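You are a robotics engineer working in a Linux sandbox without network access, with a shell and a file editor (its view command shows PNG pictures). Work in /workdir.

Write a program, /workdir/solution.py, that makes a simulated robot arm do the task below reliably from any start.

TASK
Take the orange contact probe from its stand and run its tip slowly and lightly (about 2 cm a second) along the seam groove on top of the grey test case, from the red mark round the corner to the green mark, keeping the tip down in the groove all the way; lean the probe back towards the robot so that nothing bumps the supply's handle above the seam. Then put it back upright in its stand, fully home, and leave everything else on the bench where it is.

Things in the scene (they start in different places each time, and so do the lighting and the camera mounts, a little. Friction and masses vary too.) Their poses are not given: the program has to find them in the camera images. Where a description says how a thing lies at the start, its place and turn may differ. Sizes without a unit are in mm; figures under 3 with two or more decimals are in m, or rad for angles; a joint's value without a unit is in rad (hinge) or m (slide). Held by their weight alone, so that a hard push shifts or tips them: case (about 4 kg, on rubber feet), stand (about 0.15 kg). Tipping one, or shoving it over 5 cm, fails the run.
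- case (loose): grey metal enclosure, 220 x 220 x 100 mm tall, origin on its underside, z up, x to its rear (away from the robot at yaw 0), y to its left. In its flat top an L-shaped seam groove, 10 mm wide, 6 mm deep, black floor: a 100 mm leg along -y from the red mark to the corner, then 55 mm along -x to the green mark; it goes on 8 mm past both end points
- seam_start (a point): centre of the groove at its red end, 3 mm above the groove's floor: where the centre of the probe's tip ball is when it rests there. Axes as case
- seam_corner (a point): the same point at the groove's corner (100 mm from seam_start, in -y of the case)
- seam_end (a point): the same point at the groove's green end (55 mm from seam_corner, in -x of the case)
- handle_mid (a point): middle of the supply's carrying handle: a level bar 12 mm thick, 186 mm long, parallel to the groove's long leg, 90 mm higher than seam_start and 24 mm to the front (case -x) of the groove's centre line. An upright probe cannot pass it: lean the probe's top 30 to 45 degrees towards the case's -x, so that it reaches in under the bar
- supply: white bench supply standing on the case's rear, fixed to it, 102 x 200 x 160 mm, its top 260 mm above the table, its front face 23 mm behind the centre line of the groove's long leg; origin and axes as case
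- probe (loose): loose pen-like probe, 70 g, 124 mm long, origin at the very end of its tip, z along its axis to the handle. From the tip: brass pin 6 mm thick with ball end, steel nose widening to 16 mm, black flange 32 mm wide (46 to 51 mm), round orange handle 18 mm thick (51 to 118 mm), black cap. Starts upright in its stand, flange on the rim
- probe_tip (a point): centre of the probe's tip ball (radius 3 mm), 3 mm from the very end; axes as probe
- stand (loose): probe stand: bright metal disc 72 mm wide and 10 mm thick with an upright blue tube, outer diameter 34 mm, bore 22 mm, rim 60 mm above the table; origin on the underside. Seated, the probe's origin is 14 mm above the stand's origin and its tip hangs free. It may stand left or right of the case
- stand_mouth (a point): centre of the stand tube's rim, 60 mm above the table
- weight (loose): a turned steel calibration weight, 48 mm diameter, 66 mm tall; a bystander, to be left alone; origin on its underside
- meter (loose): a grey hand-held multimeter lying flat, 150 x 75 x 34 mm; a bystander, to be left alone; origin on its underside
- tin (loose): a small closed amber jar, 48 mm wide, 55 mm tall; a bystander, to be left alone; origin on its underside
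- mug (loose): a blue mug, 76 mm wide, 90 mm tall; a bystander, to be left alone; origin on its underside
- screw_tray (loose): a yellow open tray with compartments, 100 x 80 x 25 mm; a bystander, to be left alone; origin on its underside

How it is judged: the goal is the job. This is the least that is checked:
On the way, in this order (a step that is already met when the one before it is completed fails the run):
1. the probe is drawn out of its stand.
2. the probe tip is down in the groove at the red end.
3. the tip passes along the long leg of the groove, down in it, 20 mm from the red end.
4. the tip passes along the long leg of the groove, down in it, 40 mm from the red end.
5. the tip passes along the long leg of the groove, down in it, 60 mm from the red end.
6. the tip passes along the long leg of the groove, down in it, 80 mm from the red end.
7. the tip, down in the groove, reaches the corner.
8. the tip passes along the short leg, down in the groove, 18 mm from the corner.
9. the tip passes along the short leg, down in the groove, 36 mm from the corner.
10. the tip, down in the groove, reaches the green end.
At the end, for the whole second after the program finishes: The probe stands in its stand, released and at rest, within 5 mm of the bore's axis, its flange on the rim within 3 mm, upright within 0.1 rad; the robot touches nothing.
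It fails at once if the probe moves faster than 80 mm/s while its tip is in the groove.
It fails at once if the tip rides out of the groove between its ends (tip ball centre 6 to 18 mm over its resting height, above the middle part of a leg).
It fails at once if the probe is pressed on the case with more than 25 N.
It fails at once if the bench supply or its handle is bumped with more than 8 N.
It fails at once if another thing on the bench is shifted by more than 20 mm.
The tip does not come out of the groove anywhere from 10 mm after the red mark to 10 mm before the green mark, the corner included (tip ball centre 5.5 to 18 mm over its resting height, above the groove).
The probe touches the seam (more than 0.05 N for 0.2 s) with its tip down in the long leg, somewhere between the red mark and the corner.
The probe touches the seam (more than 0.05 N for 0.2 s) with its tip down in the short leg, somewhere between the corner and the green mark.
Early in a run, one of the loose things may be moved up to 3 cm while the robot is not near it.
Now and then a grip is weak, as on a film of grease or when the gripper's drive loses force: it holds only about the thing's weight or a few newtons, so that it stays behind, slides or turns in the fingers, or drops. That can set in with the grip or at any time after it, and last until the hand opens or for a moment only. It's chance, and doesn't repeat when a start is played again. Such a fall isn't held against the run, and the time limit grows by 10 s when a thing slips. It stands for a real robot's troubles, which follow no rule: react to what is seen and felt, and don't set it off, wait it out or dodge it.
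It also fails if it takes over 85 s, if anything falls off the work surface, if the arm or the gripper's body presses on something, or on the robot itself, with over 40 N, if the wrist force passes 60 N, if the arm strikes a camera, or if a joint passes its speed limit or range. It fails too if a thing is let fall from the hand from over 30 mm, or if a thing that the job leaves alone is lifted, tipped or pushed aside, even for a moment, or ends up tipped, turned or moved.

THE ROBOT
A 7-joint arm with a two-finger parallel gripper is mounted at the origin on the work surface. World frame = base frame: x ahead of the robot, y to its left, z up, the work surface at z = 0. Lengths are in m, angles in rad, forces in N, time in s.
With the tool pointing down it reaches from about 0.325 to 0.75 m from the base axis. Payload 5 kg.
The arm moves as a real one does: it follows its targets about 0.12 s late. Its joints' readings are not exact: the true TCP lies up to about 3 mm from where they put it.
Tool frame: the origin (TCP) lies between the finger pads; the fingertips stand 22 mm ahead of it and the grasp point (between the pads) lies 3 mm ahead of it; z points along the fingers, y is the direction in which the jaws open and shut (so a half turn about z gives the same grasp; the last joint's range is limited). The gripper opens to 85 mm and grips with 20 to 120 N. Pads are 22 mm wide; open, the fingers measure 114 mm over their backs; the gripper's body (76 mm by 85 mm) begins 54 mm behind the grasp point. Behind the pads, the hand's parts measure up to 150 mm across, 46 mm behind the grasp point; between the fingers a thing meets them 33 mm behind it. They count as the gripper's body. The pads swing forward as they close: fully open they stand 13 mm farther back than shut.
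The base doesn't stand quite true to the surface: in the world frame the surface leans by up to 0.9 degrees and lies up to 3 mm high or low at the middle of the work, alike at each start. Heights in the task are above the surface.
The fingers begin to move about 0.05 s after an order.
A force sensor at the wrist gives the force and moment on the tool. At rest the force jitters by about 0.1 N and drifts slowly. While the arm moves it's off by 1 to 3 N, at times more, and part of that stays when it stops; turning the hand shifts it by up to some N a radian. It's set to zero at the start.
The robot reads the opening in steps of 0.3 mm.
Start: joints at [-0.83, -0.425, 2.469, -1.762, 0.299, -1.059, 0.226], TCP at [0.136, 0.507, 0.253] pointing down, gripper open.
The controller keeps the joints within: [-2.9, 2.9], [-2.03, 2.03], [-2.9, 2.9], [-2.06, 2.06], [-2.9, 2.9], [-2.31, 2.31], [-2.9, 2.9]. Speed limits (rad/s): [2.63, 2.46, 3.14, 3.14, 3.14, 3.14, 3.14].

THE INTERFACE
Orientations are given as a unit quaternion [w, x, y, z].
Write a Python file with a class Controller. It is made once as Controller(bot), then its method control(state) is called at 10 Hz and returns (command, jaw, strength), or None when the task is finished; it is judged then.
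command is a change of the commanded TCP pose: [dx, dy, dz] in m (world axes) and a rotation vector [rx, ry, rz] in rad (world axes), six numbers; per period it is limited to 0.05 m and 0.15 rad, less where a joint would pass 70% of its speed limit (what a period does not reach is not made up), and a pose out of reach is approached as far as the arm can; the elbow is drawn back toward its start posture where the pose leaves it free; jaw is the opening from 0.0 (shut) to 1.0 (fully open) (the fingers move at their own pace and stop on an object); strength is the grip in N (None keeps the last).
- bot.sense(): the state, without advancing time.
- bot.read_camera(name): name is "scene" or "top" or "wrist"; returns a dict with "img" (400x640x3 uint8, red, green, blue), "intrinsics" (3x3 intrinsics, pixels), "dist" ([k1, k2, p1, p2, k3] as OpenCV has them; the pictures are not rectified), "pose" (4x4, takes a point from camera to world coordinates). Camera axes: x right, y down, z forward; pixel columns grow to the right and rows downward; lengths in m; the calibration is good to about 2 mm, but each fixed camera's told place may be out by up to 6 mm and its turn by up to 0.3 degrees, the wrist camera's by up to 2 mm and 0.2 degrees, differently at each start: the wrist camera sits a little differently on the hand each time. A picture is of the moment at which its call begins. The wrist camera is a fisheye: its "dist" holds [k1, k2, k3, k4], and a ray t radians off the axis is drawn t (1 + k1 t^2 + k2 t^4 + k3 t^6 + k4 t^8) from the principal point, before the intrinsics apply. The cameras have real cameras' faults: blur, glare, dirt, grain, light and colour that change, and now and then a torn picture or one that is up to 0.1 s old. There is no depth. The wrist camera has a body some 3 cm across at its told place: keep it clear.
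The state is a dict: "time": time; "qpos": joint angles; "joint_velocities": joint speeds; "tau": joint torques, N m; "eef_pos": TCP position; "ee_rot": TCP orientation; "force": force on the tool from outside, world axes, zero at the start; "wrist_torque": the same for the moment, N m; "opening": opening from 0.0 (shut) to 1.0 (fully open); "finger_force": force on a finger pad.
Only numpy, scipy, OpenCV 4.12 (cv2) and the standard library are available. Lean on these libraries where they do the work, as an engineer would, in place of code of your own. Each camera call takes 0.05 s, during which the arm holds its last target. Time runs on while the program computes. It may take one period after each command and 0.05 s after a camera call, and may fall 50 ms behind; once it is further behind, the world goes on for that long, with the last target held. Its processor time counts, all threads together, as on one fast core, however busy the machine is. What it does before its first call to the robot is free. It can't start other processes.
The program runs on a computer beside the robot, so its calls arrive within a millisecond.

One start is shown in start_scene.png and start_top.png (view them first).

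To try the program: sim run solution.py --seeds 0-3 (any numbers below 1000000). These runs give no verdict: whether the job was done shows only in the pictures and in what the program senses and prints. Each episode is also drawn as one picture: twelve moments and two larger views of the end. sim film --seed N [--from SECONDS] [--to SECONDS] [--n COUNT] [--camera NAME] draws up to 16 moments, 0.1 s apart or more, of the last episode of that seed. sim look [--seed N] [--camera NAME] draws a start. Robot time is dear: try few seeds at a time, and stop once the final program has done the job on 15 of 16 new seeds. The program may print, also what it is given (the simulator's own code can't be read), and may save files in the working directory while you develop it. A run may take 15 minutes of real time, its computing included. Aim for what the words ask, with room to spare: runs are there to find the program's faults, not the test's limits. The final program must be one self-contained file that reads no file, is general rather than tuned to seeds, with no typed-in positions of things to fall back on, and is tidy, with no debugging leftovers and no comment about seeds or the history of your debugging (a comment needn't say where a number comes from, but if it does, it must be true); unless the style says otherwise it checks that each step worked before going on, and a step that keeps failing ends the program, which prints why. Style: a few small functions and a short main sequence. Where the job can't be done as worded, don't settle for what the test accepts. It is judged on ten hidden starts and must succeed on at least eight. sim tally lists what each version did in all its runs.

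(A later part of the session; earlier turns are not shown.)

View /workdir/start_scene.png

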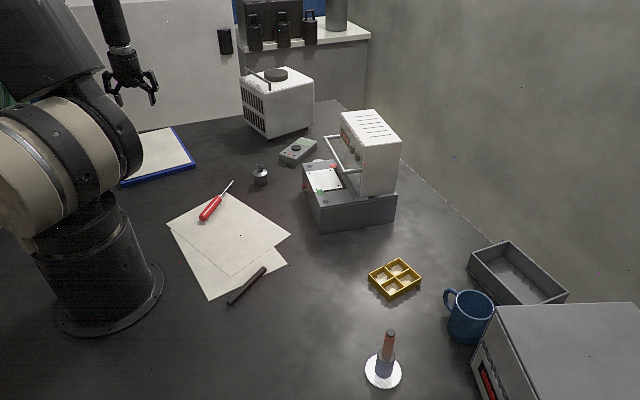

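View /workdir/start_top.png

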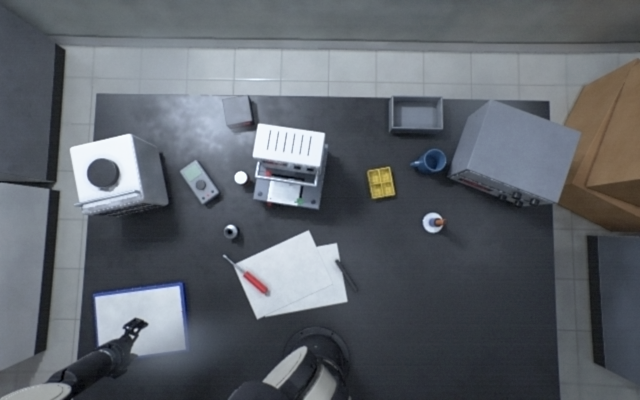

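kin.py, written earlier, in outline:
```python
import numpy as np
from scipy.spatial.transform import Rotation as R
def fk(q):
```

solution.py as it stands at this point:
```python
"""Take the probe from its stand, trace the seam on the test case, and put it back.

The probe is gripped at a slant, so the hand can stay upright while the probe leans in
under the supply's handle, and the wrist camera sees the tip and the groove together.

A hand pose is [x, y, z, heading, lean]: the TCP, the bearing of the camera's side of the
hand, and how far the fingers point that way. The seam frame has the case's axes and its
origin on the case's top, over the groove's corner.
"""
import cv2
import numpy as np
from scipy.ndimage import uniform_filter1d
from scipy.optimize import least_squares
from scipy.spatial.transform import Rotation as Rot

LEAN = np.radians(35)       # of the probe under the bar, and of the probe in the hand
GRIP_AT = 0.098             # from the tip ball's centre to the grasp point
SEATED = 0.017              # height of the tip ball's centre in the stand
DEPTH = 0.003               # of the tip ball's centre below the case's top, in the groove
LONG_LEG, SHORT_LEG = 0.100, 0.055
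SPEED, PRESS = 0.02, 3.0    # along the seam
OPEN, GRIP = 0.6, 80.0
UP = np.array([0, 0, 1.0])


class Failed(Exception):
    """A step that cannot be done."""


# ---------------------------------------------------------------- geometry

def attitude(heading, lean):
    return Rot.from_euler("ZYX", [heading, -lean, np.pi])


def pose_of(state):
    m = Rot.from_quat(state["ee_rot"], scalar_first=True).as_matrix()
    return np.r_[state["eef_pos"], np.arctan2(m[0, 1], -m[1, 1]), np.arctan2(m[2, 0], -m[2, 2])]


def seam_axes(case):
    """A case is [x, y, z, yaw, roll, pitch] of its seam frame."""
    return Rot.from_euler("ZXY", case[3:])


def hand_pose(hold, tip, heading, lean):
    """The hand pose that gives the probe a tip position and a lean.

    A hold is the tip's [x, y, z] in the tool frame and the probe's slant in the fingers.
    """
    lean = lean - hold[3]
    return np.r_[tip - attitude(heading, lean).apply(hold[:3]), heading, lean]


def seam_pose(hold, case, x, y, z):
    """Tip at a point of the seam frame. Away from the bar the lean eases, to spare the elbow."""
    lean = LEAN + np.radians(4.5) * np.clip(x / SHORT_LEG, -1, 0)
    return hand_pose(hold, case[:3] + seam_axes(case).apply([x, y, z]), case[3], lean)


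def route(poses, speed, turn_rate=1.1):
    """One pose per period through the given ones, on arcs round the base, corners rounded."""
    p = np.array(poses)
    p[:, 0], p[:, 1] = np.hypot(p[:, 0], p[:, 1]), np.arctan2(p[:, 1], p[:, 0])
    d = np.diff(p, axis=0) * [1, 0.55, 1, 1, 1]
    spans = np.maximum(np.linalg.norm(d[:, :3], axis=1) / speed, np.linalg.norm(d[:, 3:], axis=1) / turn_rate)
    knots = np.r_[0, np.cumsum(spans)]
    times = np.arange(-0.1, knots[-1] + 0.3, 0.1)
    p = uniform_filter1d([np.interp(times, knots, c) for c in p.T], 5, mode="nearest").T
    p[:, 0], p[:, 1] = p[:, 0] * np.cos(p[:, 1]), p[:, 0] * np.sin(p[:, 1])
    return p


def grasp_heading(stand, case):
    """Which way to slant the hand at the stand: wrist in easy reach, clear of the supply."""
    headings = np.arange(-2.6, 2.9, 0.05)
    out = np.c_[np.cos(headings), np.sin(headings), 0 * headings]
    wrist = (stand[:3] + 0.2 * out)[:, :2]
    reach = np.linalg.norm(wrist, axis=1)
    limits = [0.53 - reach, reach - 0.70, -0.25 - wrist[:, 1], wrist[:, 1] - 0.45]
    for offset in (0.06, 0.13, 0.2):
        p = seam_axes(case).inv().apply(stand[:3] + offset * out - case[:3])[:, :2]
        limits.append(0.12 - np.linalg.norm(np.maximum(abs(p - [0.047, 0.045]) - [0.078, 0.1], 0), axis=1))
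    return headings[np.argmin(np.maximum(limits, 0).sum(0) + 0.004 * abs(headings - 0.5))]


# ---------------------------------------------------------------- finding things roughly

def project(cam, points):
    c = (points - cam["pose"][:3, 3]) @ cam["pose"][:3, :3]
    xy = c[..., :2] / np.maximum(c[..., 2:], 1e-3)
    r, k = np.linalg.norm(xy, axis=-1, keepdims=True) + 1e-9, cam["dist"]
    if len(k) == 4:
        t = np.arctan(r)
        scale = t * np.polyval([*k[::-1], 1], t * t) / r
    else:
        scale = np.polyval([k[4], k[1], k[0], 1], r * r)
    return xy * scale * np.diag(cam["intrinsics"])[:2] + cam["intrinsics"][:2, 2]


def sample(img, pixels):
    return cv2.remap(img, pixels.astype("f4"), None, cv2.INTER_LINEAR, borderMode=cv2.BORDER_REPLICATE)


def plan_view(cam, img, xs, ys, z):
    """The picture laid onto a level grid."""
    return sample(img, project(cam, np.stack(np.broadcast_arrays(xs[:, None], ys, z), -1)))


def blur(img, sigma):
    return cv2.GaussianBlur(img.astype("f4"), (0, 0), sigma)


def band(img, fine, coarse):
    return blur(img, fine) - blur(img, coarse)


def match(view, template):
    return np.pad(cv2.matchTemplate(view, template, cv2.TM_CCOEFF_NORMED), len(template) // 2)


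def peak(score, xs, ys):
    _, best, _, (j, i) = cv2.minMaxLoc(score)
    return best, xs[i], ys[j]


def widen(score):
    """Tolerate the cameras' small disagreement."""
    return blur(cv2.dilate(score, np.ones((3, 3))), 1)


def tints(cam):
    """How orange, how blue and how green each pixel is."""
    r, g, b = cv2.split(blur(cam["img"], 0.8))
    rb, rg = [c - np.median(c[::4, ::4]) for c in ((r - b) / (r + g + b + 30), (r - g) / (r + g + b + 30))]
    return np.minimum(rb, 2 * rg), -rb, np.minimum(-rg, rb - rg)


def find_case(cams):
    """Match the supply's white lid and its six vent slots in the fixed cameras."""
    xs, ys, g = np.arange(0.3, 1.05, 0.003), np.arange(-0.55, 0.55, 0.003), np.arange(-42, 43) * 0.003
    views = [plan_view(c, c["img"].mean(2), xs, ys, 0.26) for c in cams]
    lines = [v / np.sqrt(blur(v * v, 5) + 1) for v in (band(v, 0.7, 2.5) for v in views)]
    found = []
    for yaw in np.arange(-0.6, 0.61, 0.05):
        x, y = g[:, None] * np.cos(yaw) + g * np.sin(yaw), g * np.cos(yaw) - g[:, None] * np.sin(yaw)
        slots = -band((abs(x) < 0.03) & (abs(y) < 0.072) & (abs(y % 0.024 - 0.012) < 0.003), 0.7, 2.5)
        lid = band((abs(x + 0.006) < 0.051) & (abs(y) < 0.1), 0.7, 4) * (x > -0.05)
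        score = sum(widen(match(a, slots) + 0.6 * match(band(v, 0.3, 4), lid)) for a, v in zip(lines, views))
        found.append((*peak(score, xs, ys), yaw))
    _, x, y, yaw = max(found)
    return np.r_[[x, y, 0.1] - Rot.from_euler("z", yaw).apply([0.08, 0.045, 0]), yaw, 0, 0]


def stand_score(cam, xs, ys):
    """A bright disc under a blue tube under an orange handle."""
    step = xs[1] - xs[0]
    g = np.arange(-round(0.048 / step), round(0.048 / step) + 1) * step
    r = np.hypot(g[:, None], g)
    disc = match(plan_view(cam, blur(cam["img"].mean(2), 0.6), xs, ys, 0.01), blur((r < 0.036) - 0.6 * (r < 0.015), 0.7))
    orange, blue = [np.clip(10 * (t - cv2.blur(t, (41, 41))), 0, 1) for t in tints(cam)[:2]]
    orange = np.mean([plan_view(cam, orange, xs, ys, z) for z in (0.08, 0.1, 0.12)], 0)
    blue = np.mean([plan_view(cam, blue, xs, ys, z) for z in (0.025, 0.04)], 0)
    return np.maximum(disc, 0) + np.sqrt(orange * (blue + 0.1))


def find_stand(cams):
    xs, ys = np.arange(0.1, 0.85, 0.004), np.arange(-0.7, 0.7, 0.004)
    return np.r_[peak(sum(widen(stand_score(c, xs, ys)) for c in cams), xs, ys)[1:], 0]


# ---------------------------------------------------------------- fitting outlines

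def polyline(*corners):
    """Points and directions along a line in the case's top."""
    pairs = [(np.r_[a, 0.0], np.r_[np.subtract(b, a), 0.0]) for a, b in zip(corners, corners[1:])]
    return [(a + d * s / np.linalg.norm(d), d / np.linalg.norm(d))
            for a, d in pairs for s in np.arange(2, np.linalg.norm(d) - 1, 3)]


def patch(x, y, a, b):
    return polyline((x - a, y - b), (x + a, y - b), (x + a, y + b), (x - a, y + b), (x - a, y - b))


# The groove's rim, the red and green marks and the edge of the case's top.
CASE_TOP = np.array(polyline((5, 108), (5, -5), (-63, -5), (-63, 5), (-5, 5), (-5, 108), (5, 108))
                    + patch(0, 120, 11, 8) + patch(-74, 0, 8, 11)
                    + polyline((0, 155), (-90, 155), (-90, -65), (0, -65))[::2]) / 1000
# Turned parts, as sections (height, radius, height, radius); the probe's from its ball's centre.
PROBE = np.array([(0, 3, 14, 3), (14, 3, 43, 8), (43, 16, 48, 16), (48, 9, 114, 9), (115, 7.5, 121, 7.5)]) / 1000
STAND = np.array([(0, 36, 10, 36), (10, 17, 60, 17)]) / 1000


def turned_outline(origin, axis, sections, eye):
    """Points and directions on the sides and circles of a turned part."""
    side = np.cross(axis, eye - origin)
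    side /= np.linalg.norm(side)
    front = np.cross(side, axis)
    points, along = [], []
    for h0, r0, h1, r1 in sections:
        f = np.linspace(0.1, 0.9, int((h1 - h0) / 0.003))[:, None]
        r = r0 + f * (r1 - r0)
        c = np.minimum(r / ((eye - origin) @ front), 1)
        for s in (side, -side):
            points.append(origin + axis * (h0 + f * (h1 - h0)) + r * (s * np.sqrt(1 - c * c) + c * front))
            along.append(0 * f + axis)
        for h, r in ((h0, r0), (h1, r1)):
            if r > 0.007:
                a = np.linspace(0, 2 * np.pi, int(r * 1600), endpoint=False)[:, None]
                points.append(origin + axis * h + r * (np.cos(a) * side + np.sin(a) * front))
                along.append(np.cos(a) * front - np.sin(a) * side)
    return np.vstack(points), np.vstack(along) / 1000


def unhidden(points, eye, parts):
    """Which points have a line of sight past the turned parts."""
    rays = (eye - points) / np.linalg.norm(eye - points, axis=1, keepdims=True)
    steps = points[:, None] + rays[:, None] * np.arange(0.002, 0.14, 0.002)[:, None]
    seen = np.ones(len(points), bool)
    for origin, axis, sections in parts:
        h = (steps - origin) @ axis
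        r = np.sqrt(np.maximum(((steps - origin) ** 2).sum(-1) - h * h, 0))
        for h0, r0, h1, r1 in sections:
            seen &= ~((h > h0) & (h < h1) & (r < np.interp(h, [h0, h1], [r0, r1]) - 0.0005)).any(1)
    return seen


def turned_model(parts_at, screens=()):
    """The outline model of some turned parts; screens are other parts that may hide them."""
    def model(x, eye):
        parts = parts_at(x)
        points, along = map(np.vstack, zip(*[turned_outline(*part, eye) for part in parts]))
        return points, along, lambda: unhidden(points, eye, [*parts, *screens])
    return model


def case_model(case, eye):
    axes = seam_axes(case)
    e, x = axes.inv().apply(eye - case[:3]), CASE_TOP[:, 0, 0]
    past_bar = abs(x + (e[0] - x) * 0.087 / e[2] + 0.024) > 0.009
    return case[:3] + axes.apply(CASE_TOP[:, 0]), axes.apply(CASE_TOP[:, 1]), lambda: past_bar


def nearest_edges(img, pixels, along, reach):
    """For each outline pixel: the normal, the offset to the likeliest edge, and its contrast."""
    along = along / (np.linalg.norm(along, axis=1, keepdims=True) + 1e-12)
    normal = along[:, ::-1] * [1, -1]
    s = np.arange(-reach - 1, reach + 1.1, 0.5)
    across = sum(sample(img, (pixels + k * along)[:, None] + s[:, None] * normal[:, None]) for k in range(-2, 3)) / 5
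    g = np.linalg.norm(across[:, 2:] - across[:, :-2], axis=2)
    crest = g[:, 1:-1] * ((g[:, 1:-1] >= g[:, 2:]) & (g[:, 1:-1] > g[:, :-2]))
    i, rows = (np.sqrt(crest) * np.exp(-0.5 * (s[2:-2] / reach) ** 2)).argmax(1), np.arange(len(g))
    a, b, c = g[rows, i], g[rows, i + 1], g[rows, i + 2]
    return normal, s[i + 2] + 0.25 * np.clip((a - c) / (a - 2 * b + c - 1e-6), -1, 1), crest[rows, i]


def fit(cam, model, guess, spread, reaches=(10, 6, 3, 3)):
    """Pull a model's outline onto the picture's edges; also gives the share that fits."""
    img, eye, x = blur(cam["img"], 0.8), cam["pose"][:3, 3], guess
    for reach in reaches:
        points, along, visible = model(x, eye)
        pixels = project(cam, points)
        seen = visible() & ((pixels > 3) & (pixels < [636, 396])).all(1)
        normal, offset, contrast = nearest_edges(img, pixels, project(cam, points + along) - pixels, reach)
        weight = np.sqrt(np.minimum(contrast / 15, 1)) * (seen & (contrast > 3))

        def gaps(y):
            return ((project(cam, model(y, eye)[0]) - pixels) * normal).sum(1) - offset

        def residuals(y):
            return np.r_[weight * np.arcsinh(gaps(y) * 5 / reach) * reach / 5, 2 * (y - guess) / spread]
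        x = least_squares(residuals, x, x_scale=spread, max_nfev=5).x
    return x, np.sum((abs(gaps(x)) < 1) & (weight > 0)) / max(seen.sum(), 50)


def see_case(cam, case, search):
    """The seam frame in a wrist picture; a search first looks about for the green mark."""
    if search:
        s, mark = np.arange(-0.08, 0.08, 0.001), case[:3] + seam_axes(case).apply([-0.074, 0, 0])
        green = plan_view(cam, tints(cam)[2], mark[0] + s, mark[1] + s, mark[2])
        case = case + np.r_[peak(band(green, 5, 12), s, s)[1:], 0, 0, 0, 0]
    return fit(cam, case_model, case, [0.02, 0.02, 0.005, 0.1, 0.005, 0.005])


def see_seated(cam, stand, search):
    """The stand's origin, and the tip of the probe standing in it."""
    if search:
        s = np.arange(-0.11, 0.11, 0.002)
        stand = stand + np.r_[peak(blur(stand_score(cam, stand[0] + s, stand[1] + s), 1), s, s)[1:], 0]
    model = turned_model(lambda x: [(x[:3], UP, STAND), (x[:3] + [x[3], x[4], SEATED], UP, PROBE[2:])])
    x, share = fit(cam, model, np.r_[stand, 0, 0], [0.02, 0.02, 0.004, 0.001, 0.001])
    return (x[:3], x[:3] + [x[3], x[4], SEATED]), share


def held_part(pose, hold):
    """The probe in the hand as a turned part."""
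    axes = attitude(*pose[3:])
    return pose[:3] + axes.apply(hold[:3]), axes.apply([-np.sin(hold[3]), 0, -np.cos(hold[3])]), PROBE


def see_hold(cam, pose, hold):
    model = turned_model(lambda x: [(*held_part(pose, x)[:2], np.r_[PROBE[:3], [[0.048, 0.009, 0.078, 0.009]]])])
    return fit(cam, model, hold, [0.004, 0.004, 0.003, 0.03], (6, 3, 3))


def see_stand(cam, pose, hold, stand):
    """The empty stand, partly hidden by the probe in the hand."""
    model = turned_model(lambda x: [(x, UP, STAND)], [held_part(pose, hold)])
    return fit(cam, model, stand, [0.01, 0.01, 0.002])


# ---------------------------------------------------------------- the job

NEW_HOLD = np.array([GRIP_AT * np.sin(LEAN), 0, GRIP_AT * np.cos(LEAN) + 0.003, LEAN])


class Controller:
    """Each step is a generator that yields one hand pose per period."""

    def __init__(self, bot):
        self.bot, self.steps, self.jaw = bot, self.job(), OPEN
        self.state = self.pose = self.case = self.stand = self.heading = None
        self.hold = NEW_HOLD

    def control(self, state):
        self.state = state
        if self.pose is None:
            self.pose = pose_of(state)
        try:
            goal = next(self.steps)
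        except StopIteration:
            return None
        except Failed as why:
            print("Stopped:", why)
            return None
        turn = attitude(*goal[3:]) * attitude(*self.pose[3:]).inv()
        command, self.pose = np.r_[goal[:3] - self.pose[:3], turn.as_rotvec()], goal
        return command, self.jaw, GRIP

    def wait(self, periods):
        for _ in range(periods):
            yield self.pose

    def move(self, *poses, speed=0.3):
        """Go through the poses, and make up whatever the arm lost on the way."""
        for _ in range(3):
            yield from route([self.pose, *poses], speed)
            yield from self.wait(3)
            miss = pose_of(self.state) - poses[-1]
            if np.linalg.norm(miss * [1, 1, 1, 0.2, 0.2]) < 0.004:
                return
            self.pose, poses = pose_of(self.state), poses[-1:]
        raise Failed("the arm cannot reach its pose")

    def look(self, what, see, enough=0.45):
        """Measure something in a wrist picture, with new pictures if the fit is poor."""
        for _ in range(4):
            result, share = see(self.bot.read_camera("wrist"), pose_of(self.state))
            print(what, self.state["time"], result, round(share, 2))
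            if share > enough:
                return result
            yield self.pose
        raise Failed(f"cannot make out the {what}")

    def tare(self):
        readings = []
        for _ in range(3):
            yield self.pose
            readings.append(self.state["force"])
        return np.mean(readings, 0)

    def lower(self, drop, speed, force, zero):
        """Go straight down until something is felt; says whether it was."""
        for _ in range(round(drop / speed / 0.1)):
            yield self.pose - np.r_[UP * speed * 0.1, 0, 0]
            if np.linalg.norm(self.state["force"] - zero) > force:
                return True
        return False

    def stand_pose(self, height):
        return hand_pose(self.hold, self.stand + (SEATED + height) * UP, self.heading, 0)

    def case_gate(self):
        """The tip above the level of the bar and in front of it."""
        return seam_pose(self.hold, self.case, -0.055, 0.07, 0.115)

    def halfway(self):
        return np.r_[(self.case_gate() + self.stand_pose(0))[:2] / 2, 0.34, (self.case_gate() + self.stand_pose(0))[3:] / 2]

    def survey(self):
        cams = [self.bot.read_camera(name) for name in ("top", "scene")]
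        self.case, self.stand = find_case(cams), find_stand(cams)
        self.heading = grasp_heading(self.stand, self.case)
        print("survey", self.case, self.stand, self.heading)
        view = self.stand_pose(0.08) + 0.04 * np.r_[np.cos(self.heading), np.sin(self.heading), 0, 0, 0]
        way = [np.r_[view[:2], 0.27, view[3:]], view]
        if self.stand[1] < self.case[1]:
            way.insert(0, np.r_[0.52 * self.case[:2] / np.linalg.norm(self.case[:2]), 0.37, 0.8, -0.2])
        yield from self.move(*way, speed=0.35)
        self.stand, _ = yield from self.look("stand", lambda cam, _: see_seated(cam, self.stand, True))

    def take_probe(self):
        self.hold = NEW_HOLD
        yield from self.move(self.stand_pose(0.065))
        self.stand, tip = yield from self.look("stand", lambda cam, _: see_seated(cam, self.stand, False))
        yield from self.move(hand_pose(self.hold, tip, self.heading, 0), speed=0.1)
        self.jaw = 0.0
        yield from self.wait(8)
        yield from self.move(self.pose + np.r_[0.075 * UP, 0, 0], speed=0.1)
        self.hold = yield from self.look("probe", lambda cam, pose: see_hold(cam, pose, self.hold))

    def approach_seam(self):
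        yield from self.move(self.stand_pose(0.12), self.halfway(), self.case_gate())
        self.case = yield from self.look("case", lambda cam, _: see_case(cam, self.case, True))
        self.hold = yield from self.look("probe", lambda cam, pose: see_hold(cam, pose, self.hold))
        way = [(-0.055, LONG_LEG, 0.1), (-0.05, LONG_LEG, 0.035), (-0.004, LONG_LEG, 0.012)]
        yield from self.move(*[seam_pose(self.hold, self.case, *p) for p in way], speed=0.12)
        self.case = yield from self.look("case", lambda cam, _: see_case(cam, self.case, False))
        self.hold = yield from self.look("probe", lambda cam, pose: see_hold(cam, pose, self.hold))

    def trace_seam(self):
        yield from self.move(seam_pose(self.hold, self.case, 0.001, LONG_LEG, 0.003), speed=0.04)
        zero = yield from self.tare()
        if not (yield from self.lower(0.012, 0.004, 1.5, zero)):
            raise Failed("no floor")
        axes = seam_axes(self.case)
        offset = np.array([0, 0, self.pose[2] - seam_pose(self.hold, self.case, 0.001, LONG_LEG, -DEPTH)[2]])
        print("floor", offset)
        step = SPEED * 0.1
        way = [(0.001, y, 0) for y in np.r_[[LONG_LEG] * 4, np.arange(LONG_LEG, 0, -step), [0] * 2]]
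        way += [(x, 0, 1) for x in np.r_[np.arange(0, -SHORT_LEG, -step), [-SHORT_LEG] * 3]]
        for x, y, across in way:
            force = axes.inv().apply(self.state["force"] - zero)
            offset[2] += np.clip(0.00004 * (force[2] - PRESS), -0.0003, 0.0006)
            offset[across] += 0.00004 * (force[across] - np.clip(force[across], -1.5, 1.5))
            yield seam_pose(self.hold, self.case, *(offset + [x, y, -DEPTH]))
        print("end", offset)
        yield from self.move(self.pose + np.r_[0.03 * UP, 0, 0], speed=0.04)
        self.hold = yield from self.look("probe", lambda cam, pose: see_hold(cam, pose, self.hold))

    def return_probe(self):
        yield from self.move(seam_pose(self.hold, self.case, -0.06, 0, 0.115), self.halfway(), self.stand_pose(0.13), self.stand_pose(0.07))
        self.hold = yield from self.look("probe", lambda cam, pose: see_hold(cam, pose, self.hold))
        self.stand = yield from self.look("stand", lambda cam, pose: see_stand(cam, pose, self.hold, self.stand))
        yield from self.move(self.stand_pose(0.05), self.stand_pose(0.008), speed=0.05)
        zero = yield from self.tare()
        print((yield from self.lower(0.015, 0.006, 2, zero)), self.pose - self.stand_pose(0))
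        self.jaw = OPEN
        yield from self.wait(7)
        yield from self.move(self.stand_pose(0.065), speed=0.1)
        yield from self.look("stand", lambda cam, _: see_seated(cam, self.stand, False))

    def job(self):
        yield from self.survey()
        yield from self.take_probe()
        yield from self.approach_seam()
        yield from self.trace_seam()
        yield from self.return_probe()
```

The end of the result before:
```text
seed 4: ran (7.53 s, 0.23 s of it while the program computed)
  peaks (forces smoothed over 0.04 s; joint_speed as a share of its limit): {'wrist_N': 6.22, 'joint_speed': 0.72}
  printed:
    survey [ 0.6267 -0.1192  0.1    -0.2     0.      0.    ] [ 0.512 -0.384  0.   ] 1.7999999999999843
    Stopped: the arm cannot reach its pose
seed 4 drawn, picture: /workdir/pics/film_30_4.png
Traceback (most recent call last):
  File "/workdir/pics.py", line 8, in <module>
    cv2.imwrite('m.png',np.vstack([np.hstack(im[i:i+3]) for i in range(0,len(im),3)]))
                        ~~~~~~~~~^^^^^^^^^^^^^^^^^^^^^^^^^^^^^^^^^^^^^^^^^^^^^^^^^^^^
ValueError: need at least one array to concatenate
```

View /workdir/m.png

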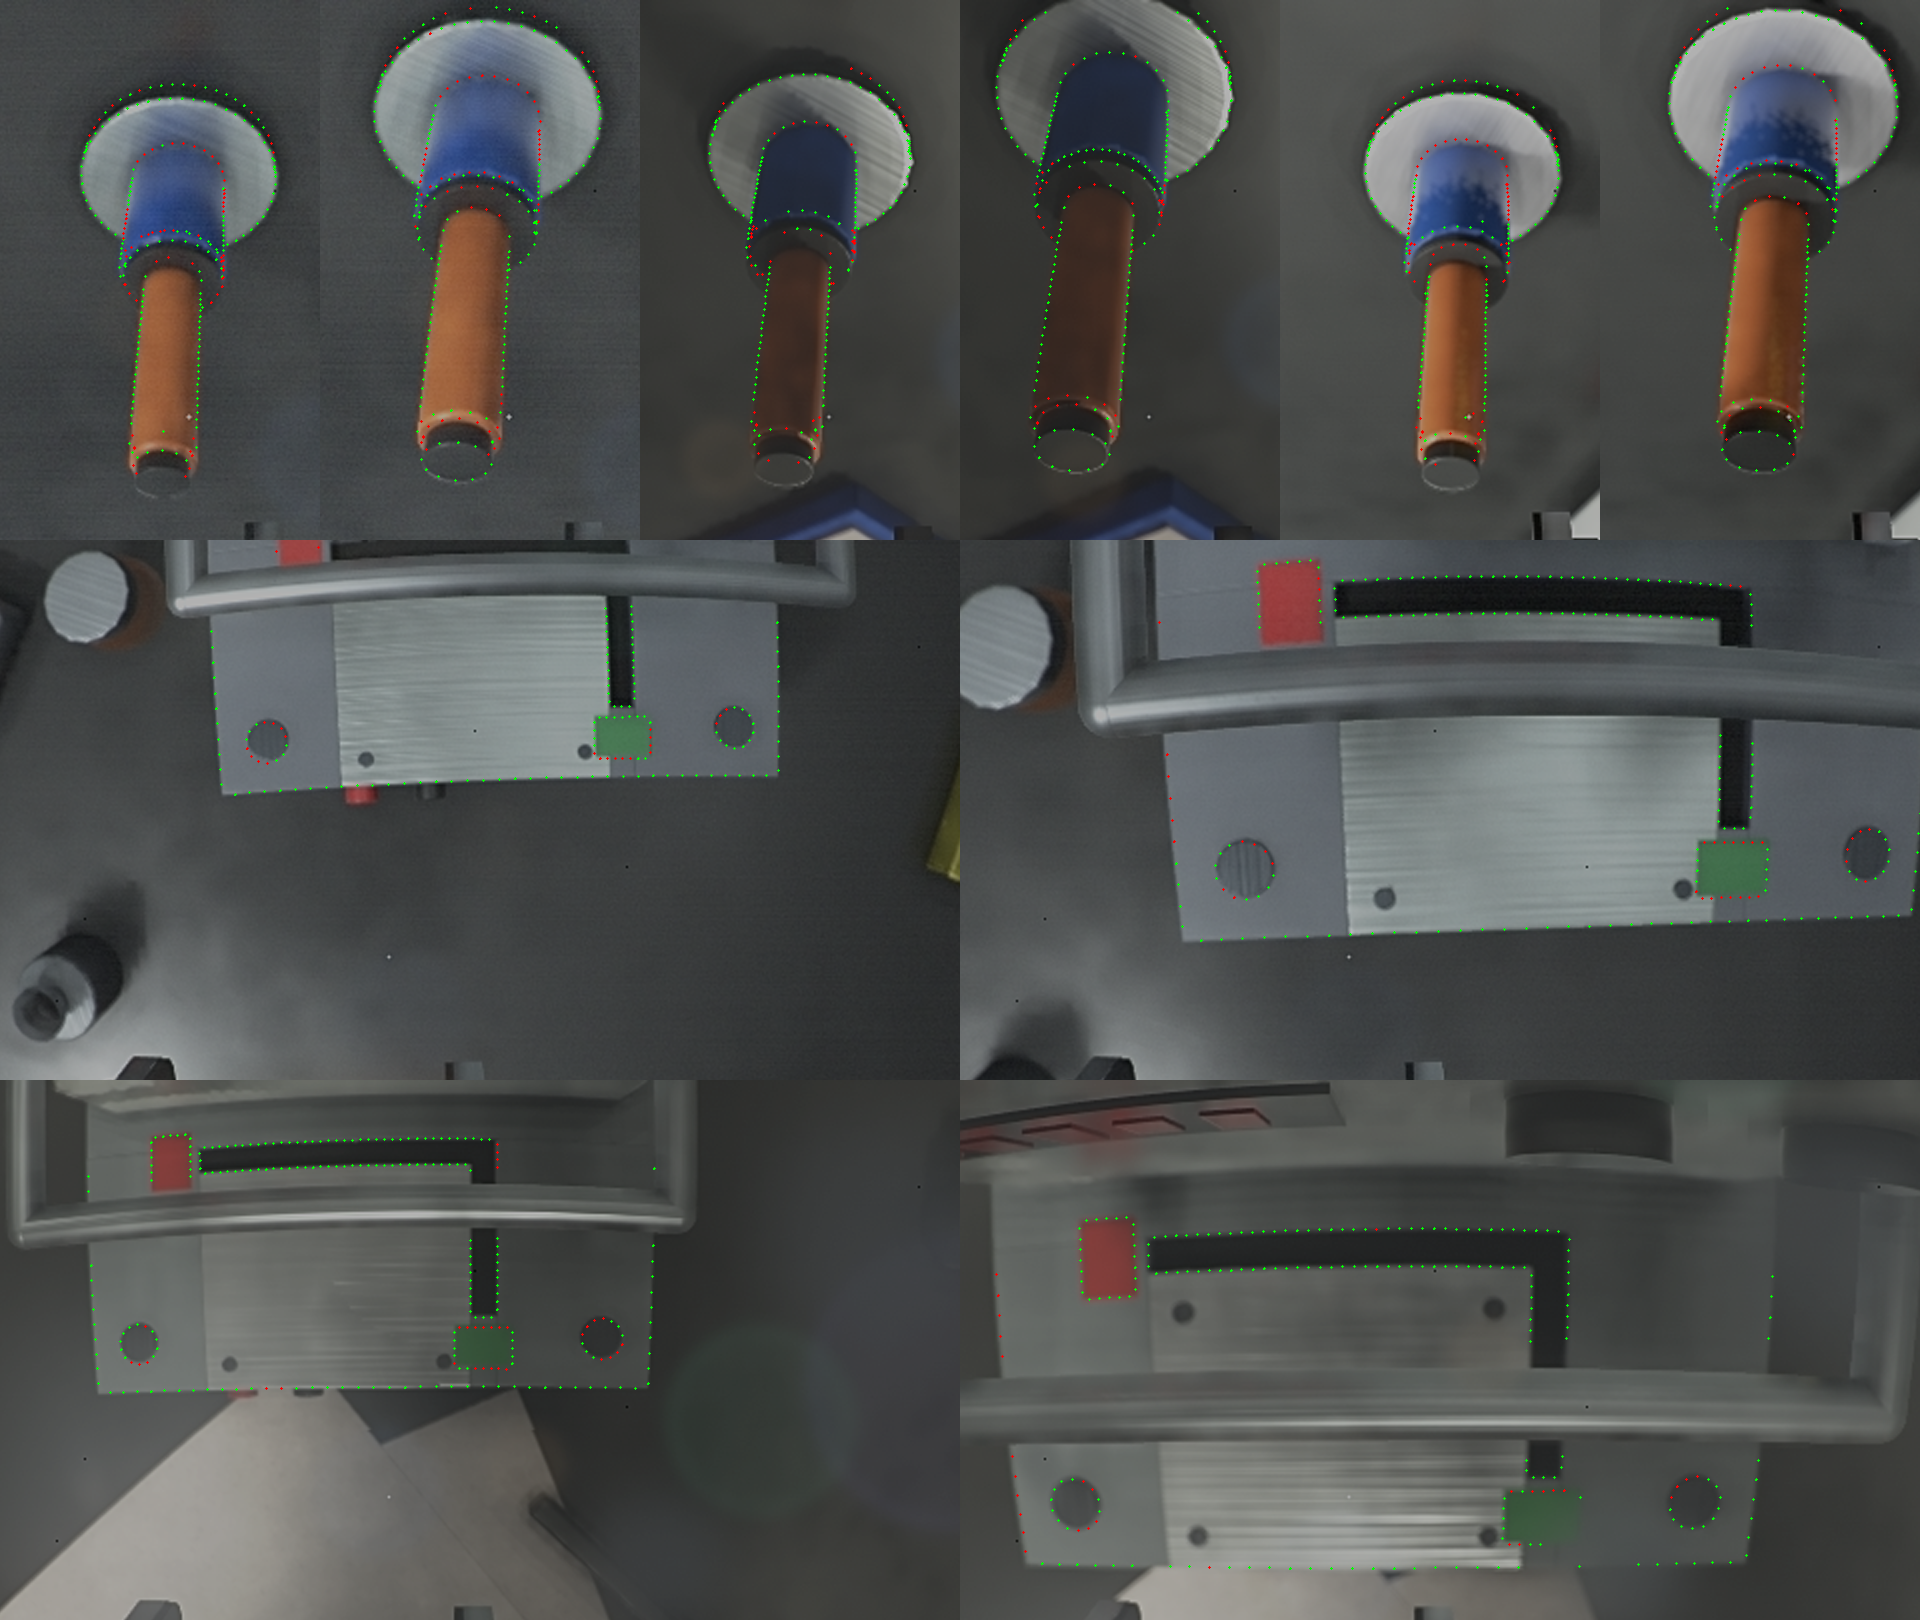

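```bash
cd /workdir; cat > jq.py <<'E'
import pickle,sys,numpy as np
from solution import *
np.set_printoptions(precision=2,suppress=True,linewidth=170)
log,p=pickle.load(open(f'd/r{sys.argv[1]}.pk','rb'))
for st,pose,n,hold,case in log[::int(sys.argv[4])]:
    if float(sys.argv[2])<=st['time']<=float(sys.argv[3]):
        w=pose[:3]-attitude(*pose[3:]).apply([0,0,.351])-[0,0,.3626]
        print('%.2f'%st['time'],n[-22:],st['qpos'],(pose_of(st)-pose)*1000,'%.3f'%np.linalg.norm(w))
E
python3 jq.py 4 2 8 2
```

```text
2.13 survey/move [-1.76 -0.46  2.42 -1.52  0.26 -1.4  -0.36] [-20.51  66.91 -10.45  43.24  19.3 ] 0.646
2.33 survey/move [-1.88 -0.46  2.41 -1.49  0.25 -1.43 -0.43] [-11.95  68.9  -10.47  43.28  19.28] 0.652
2.53 survey/move [-1.99 -0.46  2.4  -1.47  0.24 -1.47 -0.5 ] [ -3.23  69.76 -10.49  43.25  19.23] 0.657
2.73 survey/move [-2.1  -0.46  2.39 -1.45  0.22 -1.5  -0.57] [ 2.38 66.66 -6.25  6.93 28.29] 0.661
2.93 survey/move [-2.21 -0.46  2.39 -1.44  0.19 -1.52 -0.67] [  0.98  57.99   7.4  -94.3   59.4 ] 0.662
3.13 survey/move [-2.31 -0.49  2.42 -1.44  0.14 -1.5  -0.81] [  -2.85   51.09   20.07 -196.63   86.23] 0.651
3.33 survey/move [-2.36 -0.51  2.46 -1.51  0.04 -1.42 -0.98] [  -1.25   50.01   21.99 -228.73   89.12] 0.624
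3.53 survey/move [-2.37 -0.5   2.48 -1.64 -0.09 -1.27 -1.13] [   3.78   51.96   21.49 -229.34   86.56] 0.584
3.73 survey/move [-2.36 -0.46  2.47 -1.83 -0.24 -1.06 -1.23] [   7.09   43.03   31.23 -193.36   72.5 ] 0.539
3.93 survey/move [-2.37 -0.43  2.47 -2.03 -0.42 -0.84 -1.24] [   5.44   23.63   43.73 -115.56   39.04] 0.507
4.13 survey/move [-2.65 -0.41  2.84 -2.06 -0.64 -0.83 -1.08] [  9.45  14.85  37.07 -37.33  29.71] 0.496
4.33 survey/move/wait [-2.75 -0.46  2.89 -2.06 -0.71 -0.79 -1.03] [  1.68 -12.9   20.98 -66.73  21.59] 0.495
4.53 survey/move/wait [-2.72 -0.5   2.9  -2.06 -0.71 -0.77 -1.01] [ 13.74   5.57   6.27 -26.89  20.12] 0.495
4.73 survey/move [-2.73 -0.48  2.9  -2.06 -0.72 -0.77 -1.01] [  5.66   0.     6.93 -15.54  10.72] 0.509
4.93 survey/move [-2.74 -0.49  2.9  -2.06 -0.73 -0.76 -1.02] [  9.86  -4.39   8.73 -26.15  15.29] 0.500
5.13 survey/move/wait [-2.75 -0.5   2.9  -2.06 -0.74 -0.76 -1.02] [ 12.08  -8.1    6.21 -24.53  13.53] 0.495
5.33 survey/move/wait [-2.75 -0.51  2.9  -2.06 -0.75 -0.75 -1.02] [ 12.33 -10.58   5.76 -21.15  11.32] 0.495
5.53 survey/move [-2.75 -0.5   2.9  -2.06 -0.75 -0.75 -1.02] [ 5.12 -4.18  2.58 -8.03  4.61] 0.508
5.73 survey/move [-2.75 -0.5   2.9  -2.06 -0.75 -0.75 -1.02] [ 11.51  -6.12   4.78 -10.63   8.66] 0.500
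5.93 survey/move/wait [-2.74 -0.51  2.9  -2.06 -0.75 -0.76 -1.02] [14.82 -5.27  4.85 -9.43  9.86] 0.495
6.13 survey/move/wait [-2.74 -0.51  2.9  -2.06 -0.74 -0.76 -1.02] [15.22 -3.76  4.24 -6.76  9.36] 0.495
```

```bash
cd /workdir; python3 - <<'E'
s=open('solution.py').read()
def rep(a,b):
    global s
    assert s.count(a)==1,a
    s=s.replace(a,b)
rep('''LEAN = np.radians(35)       # of the probe under the bar, and of the probe in the hand
GRIP_AT = 0.098 ''','''SLANT = np.radians(39)      # of the probe in the fingers
WRIST = 0.351               # from the wrist's centre back from the TCP
GRIP_AT = 0.102 ''')
rep('''    """Tip at a point of the seam frame. Away from the bar the lean eases, to spare the elbow."""
    lean = LEAN + np.radians(4.5) * np.clip(x / SHORT_LEG, -1, 0)
    return hand_pose(hold, case[:3] + seam_axes(case).apply([x, y, z]), case[3], lean)
''','''    """Tip at a point of the seam frame, the probe leaning 36 degrees, or less if the elbow needs it."""
    tip = case[:3] + seam_axes(case).apply([x, y, z])
    leans = np.radians([36, np.interp(x, [-SHORT_LEG, 0], [23, 31])])
    reach = [np.linalg.norm(wrist_of(hand_pose(hold, tip, case[3], lean))[:2]) for lean in leans]
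    return hand_pose(hold, tip, case[3], np.interp(0.495, reach, leans))
''')
rep('''def seam_axes(''','''def wrist_of(pose):
    return pose[:3] - attitude(*pose[3:]).apply([0, 0, WRIST])


def seam_axes(''')
rep("(stand[:3] + 0.2 * out)[:, :2]","(stand[:3] + WRIST * np.sin(SLANT) * out)[:, :2]")
rep("limits = [0.53 - reach, reach - 0.70, -0.25 - wrist[:, 1], wrist[:, 1] - 0.45]","limits = [4 * (0.545 - reach), 4 * (reach - 0.72), -0.25 - wrist[:, 1], wrist[:, 1] - 0.45]")
rep("[GRIP_AT * np.sin(LEAN), 0, GRIP_AT * np.cos(LEAN) + 0.003, LEAN]","[GRIP_AT * np.sin(SLANT), 0, GRIP_AT * np.cos(SLANT) + 0.003, SLANT]")
rep('''        view = self.stand_pose(0.08) + 0.04 * np.r_[np.cos(self.heading), np.sin(self.heading), 0, 0, 0]
        way = [np.r_[view[:2], 0.27, view[3:]], view]
        if self.stand[1] < self.case[1]:
            way.insert(0, np.r_[0.52 * self.case[:2] / np.linalg.norm(self.case[:2]), 0.37, 0.8, -0.2])
        yield from self.move(*way, speed=0.35)
''','''        yield from self.move(*self.first_way(), speed=0.35)
''')
rep('''    def survey(self):''','''    def first_way(self):
        view = self.stand_pose(0.07) + np.r_[0.06 * np.cos(self.heading), 0.06 * np.sin(self.heading), 0, 0, 0.21]
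        way = [np.r_[view[:2], 0.26, view[3:]], view]
        if self.stand[1] < self.case[1]:
            bearing = np.arctan2(self.case[1], self.case[0])
            way[:0] = [np.r_[0.5 * np.cos(b), 0.5 * np.sin(b), 0.35, 0.8, -0.2] for b in (bearing + 0.3, bearing - 0.15)]
        return way

    def survey(self):''')
rep('''        return np.r_[(self.case_gate() + self.stand_pose(0))[:2] / 2, 0.34, (self.case_gate() + self.stand_pose(0))[3:] / 2]
''','''        """Between stand and case, off the supply's front corner."""
        side = np.sign(self.stand[1] - self.case[1])
        tip = self.case[:3] + seam_axes(self.case).apply([-0.05, 0.045 + 0.15 * side, 0.13])
        pose = hand_pose(self.hold, tip, (self.heading + self.case[3]) / 2, 0.3)
        pose[:2] *= max(1, 0.53 / np.linalg.norm(wrist_of(pose)[:2]))
        return pose
''')
rep("yield from self.move(self.stand_pose(0.065))\n","yield from self.move(self.stand_pose(0.07), self.stand_pose(0.03), speed=0.15)\n")
open('solution.py','w').write(s)
E
cat > ks.py <<'E'
from kin import *
import pickle,os,sys
import solution as S
np.set_printoptions(precision=2)
if not os.path.exists('lay.pk'):
    L=[]
    for s in range(24):
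        d=pickle.load(open(f'd/s{s}.pk','rb'));c=[d['top'],d['scene']];L.append((S.find_case(c),S.find_stand(c)))
    pickle.dump(L,open('lay.pk','wb'))
for s,(cs,st) in enumerate(pickle.load(open('lay.pk','rb'))):
    c=S.Controller(None);c.case=cs;c.stand=st;c.heading=S.grasp_heading(st,cs)
    sp=lambda *a:S.seam_pose(c.hold,c.case,*a)
    legs=[c.first_way(),[c.stand_pose(.07),c.stand_pose(0)],[c.stand_pose(.12),c.halfway(),c.case_gate()]]
    c.case=cs=cs+np.r_[-.025,.015*np.sign(st[1]),0,0,0,0]
    legs+=[[sp(-.055,.1,.1),sp(-.05,.1,.035),sp(-.004,.1,.012),sp(0,.1,-.003)],[sp(0,0,-.003)],[sp(-.02,0,-.003),sp(-.055,0,-.003)],[sp(-.06,0,.115),c.halfway(),c.stand_pose(.13),c.stand_pose(.07)]]
    cur=np.array([.136,.507,.253,1.308,0]);q=Q0.copy();Q=[q];E=[];W=[];cl=[]
    for l in legs:
        W.append(9);cl.append(9)
        for p in list(S.route([cur]+l,.3))+[l[-1]]*8:
            Rm=S.attitude(*p[3:]).as_matrix();q=step(q,p[:3],Rm,.03);Q.append(q);f=fk(q);E.append(np.linalg.norm(f[0]-p[:3]));W[-1]=min(W[-1],2.06-abs(q[3]))
            P=p[:3]+np.array([c.hold[:3]*(len(W)>2),c.hold[:3]*.5*(len(W)>2),[0,0,.02],[0,.07,-.04],[0,-.07,-.04],[.04,0,-.05],[.0725,.023,-.121]])@Rm.T
            P=S.seam_axes(cs).inv().apply(P-cs[:3])
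            cl[-1]=min(cl[-1],np.linalg.norm(np.maximum(abs(P-[.074,.045,.08])-[.051,.1,.08],0),axis=1).min(),np.linalg.norm(np.maximum(abs(P[:,None]-[[-.024,.045,.087],[0,.138,.087],[0,-.048,.087]])-[[.006,.1,.006],[.03,.006,.006],[.03,.006,.006]],0),axis=2).min())
        cur=l[-1]
    Q=np.array(Q);print(s,st[:2],cs[:2],round(c.heading,2),(LIM-abs(Q).max(0))[[0,2,5]],round(abs(np.diff(Q,axis=0)).max()*10,1),round(max(E),3),np.round(W,2),(np.array(cl)*1000).astype(int),round(np.degrees(sp(-.055,0,0)[4])+39))
E
python3 ks.py
```

```text
0 [ 0.46 -0.27] [ 0.65 -0.12] 1.2 [0.18 0.3  0.5 ] 1.6 0.0 [0.18 0.1  0.1  0.59 0.62 0.39 0.11] [85 75 22 14 21 29 27] 36
1 [ 0.48 -0.46] [0.68 0.06] 1.2 [0.12 0.3  0.28] 1.8 0.0 [0.3  0.36 0.36 0.58 0.69 0.46 0.38] [199 320  22  11  21  29  26] 36
2 [ 0.55 -0.32] [0.64 0.  ] 0.85 [0.14 0.3  0.43] 1.1 0.0 [0.3  0.91 0.67 0.57 0.53 0.32 0.32] [117 141  22  14  21  29  26] 36
3 [ 0.56 -0.42] [ 0.64 -0.04] 1.05 [0.05 0.31 0.43] 1.4 0.0 [0.3  0.86 0.57 0.44 0.54 0.33 0.34] [136 180  22  12  21  29  26] 36
4 [ 0.51 -0.38] [ 0.6  -0.13] 0.75 [0.04 0.31 0.51] 1.3 0.0 [0.3  0.89 0.48 0.37 0.44 0.22 0.22] [73 77 22 14 21 29 26] 36
5 [0.52 0.25] [ 0.57 -0.12] -0.55 [0.48 0.23 0.47] 1.5 0.0 [0.31 1.14 0.32 0.21 0.3  0.12 0.13] [115 118  22  13  20  29  25] 35
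6 [0.62 0.29] [0.56 0.02] 2.35 [0.8  0.17 0.61] 1.1 0.0 [0.31 0.52 0.3  0.23 0.22 0.13 0.13] [144 101  22  13  20  29  26] 32
7 [ 0.44 -0.38] [0.63 0.07] 0.7 [0.1  0.33 0.44] 1.2 0.0 [0.3  0.58 0.58 0.57 0.5  0.3  0.3 ] [151 300  22  14  21  29  26] 36
8 [0.42 0.42] [0.63 0.07] -0.35 [0.66 0.2  0.39] 1.8 0.0 [0.31 1.14 0.5  0.4  0.49 0.27 0.27] [120 124  22  14  21  29  25] 36
9 [0.49 0.39] [0.55 0.07] 2.8 [0.89 0.12 0.74] 1.2 0.0 [0.15 0.04 0.04 0.21 0.2  0.12 0.08] [187 142  22  15  20  29  26] 32
10 [ 0.52 -0.21] [ 0.63 -0.07] 1.45 [0.33 0.28 0.6 ] 1.2 0.0 [0.18 0.1  0.1  0.47 0.49 0.28 0.11] [36 34 22 14 21 29 27] 36
11 [0.44 0.45] [ 0.55 -0.14] -0.55 [0.46 0.2  0.47] 1.6 0.0 [0.31 1.12 0.29 0.21 0.24 0.13 0.13] [339 341  21  11  20  29  25] 33
12 [ 0.55 -0.32] [0.53 0.05] 0.85 [0.15 0.3  0.61] 1.1 0.0 [0.3  0.9  0.29 0.23 0.13 0.14 0.14] [ 73 187  22  14  20  30  26] 28
13 [ 0.43 -0.18] [0.63 0.04] 0.3 [0.3  0.32 0.43] 1.4 0.0 [0.3  0.64 0.63 0.52 0.51 0.29 0.3 ] [135 137  22  14  21  29  26] 36
14 [0.58 0.39] [ 0.57 -0.12] -1.05 [0.43 0.21 0.56] 0.9 0.0 [0.31 1.16 0.25 0.17 0.2  0.13 0.13] [171 175  22  15  20  29  25] 36
15 [0.46 0.29] [ 0.59 -0.11] -0.2 [0.44 0.22 0.35] 1.9 0.0 [0.31 1.13 0.44 0.33 0.36 0.15 0.16] [179 182  22  11  20  29  25] 36
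16 [ 0.55 -0.28] [ 0.52 -0.02] 0.8 [0.2  0.3  0.65] 1.0 0.0 [0.3  0.92 0.29 0.14 0.13 0.13 0.13] [64 98 22 14 20 30 26] 26
17 [0.49 0.32] [ 0.52 -0.1 ] -0.5 [0.59 0.22 0.51] 1.0 0.0 [0.31 1.12 0.26 0.12 0.12 0.12 0.12] [174 176  21  14  20  30  25] 28
18 [0.46 0.38] [ 0.5  -0.08] -0.45 [0.65 0.2  0.52] 1.0 0.0 [0.31 1.15 0.27 0.13 0.13 0.13 0.13] [220 223  22  13  20  30  25] 25
19 [0.55 0.32] [ 0.61 -0.09] -0.85 [0.37 0.22 0.42] 1.9 0.0 [0.31 1.14 0.52 0.41 0.45 0.24 0.24] [127 131  22  11  21  29  25] 36
20 [0.54 0.23] [ 0.6 -0. ] 1.5 [0.67 0.21 0.43] 1.1 0.0 [0.31 0.93 0.41 0.3  0.37 0.16 0.16] [142  95  22  13  20  29  26] 36
21 [0.54 0.32] [0.56 0.08] 2.5 [0.84 0.16 0.43] 1.3 0.0 [0.3  0.2  0.2  0.37 0.27 0.14 0.15] [129  90  21  12  20  29  27] 34
22 [0.52 0.24] [ 0.67 -0.01] 1.95 [0.52 0.19 0.38] 1.1 0.0 [0.31 0.47 0.47 0.55 0.66 0.42 0.43] [202 152  22  13  21  29  26] 36
23 [ 0.5  -0.28] [ 0.53 -0.06] 0.45 [0.1  0.31 0.55] 1.1 0.0 [0.3  0.97 0.29 0.2  0.13 0.13 0.14] [64 75 22 14 20 30 26] 29
```

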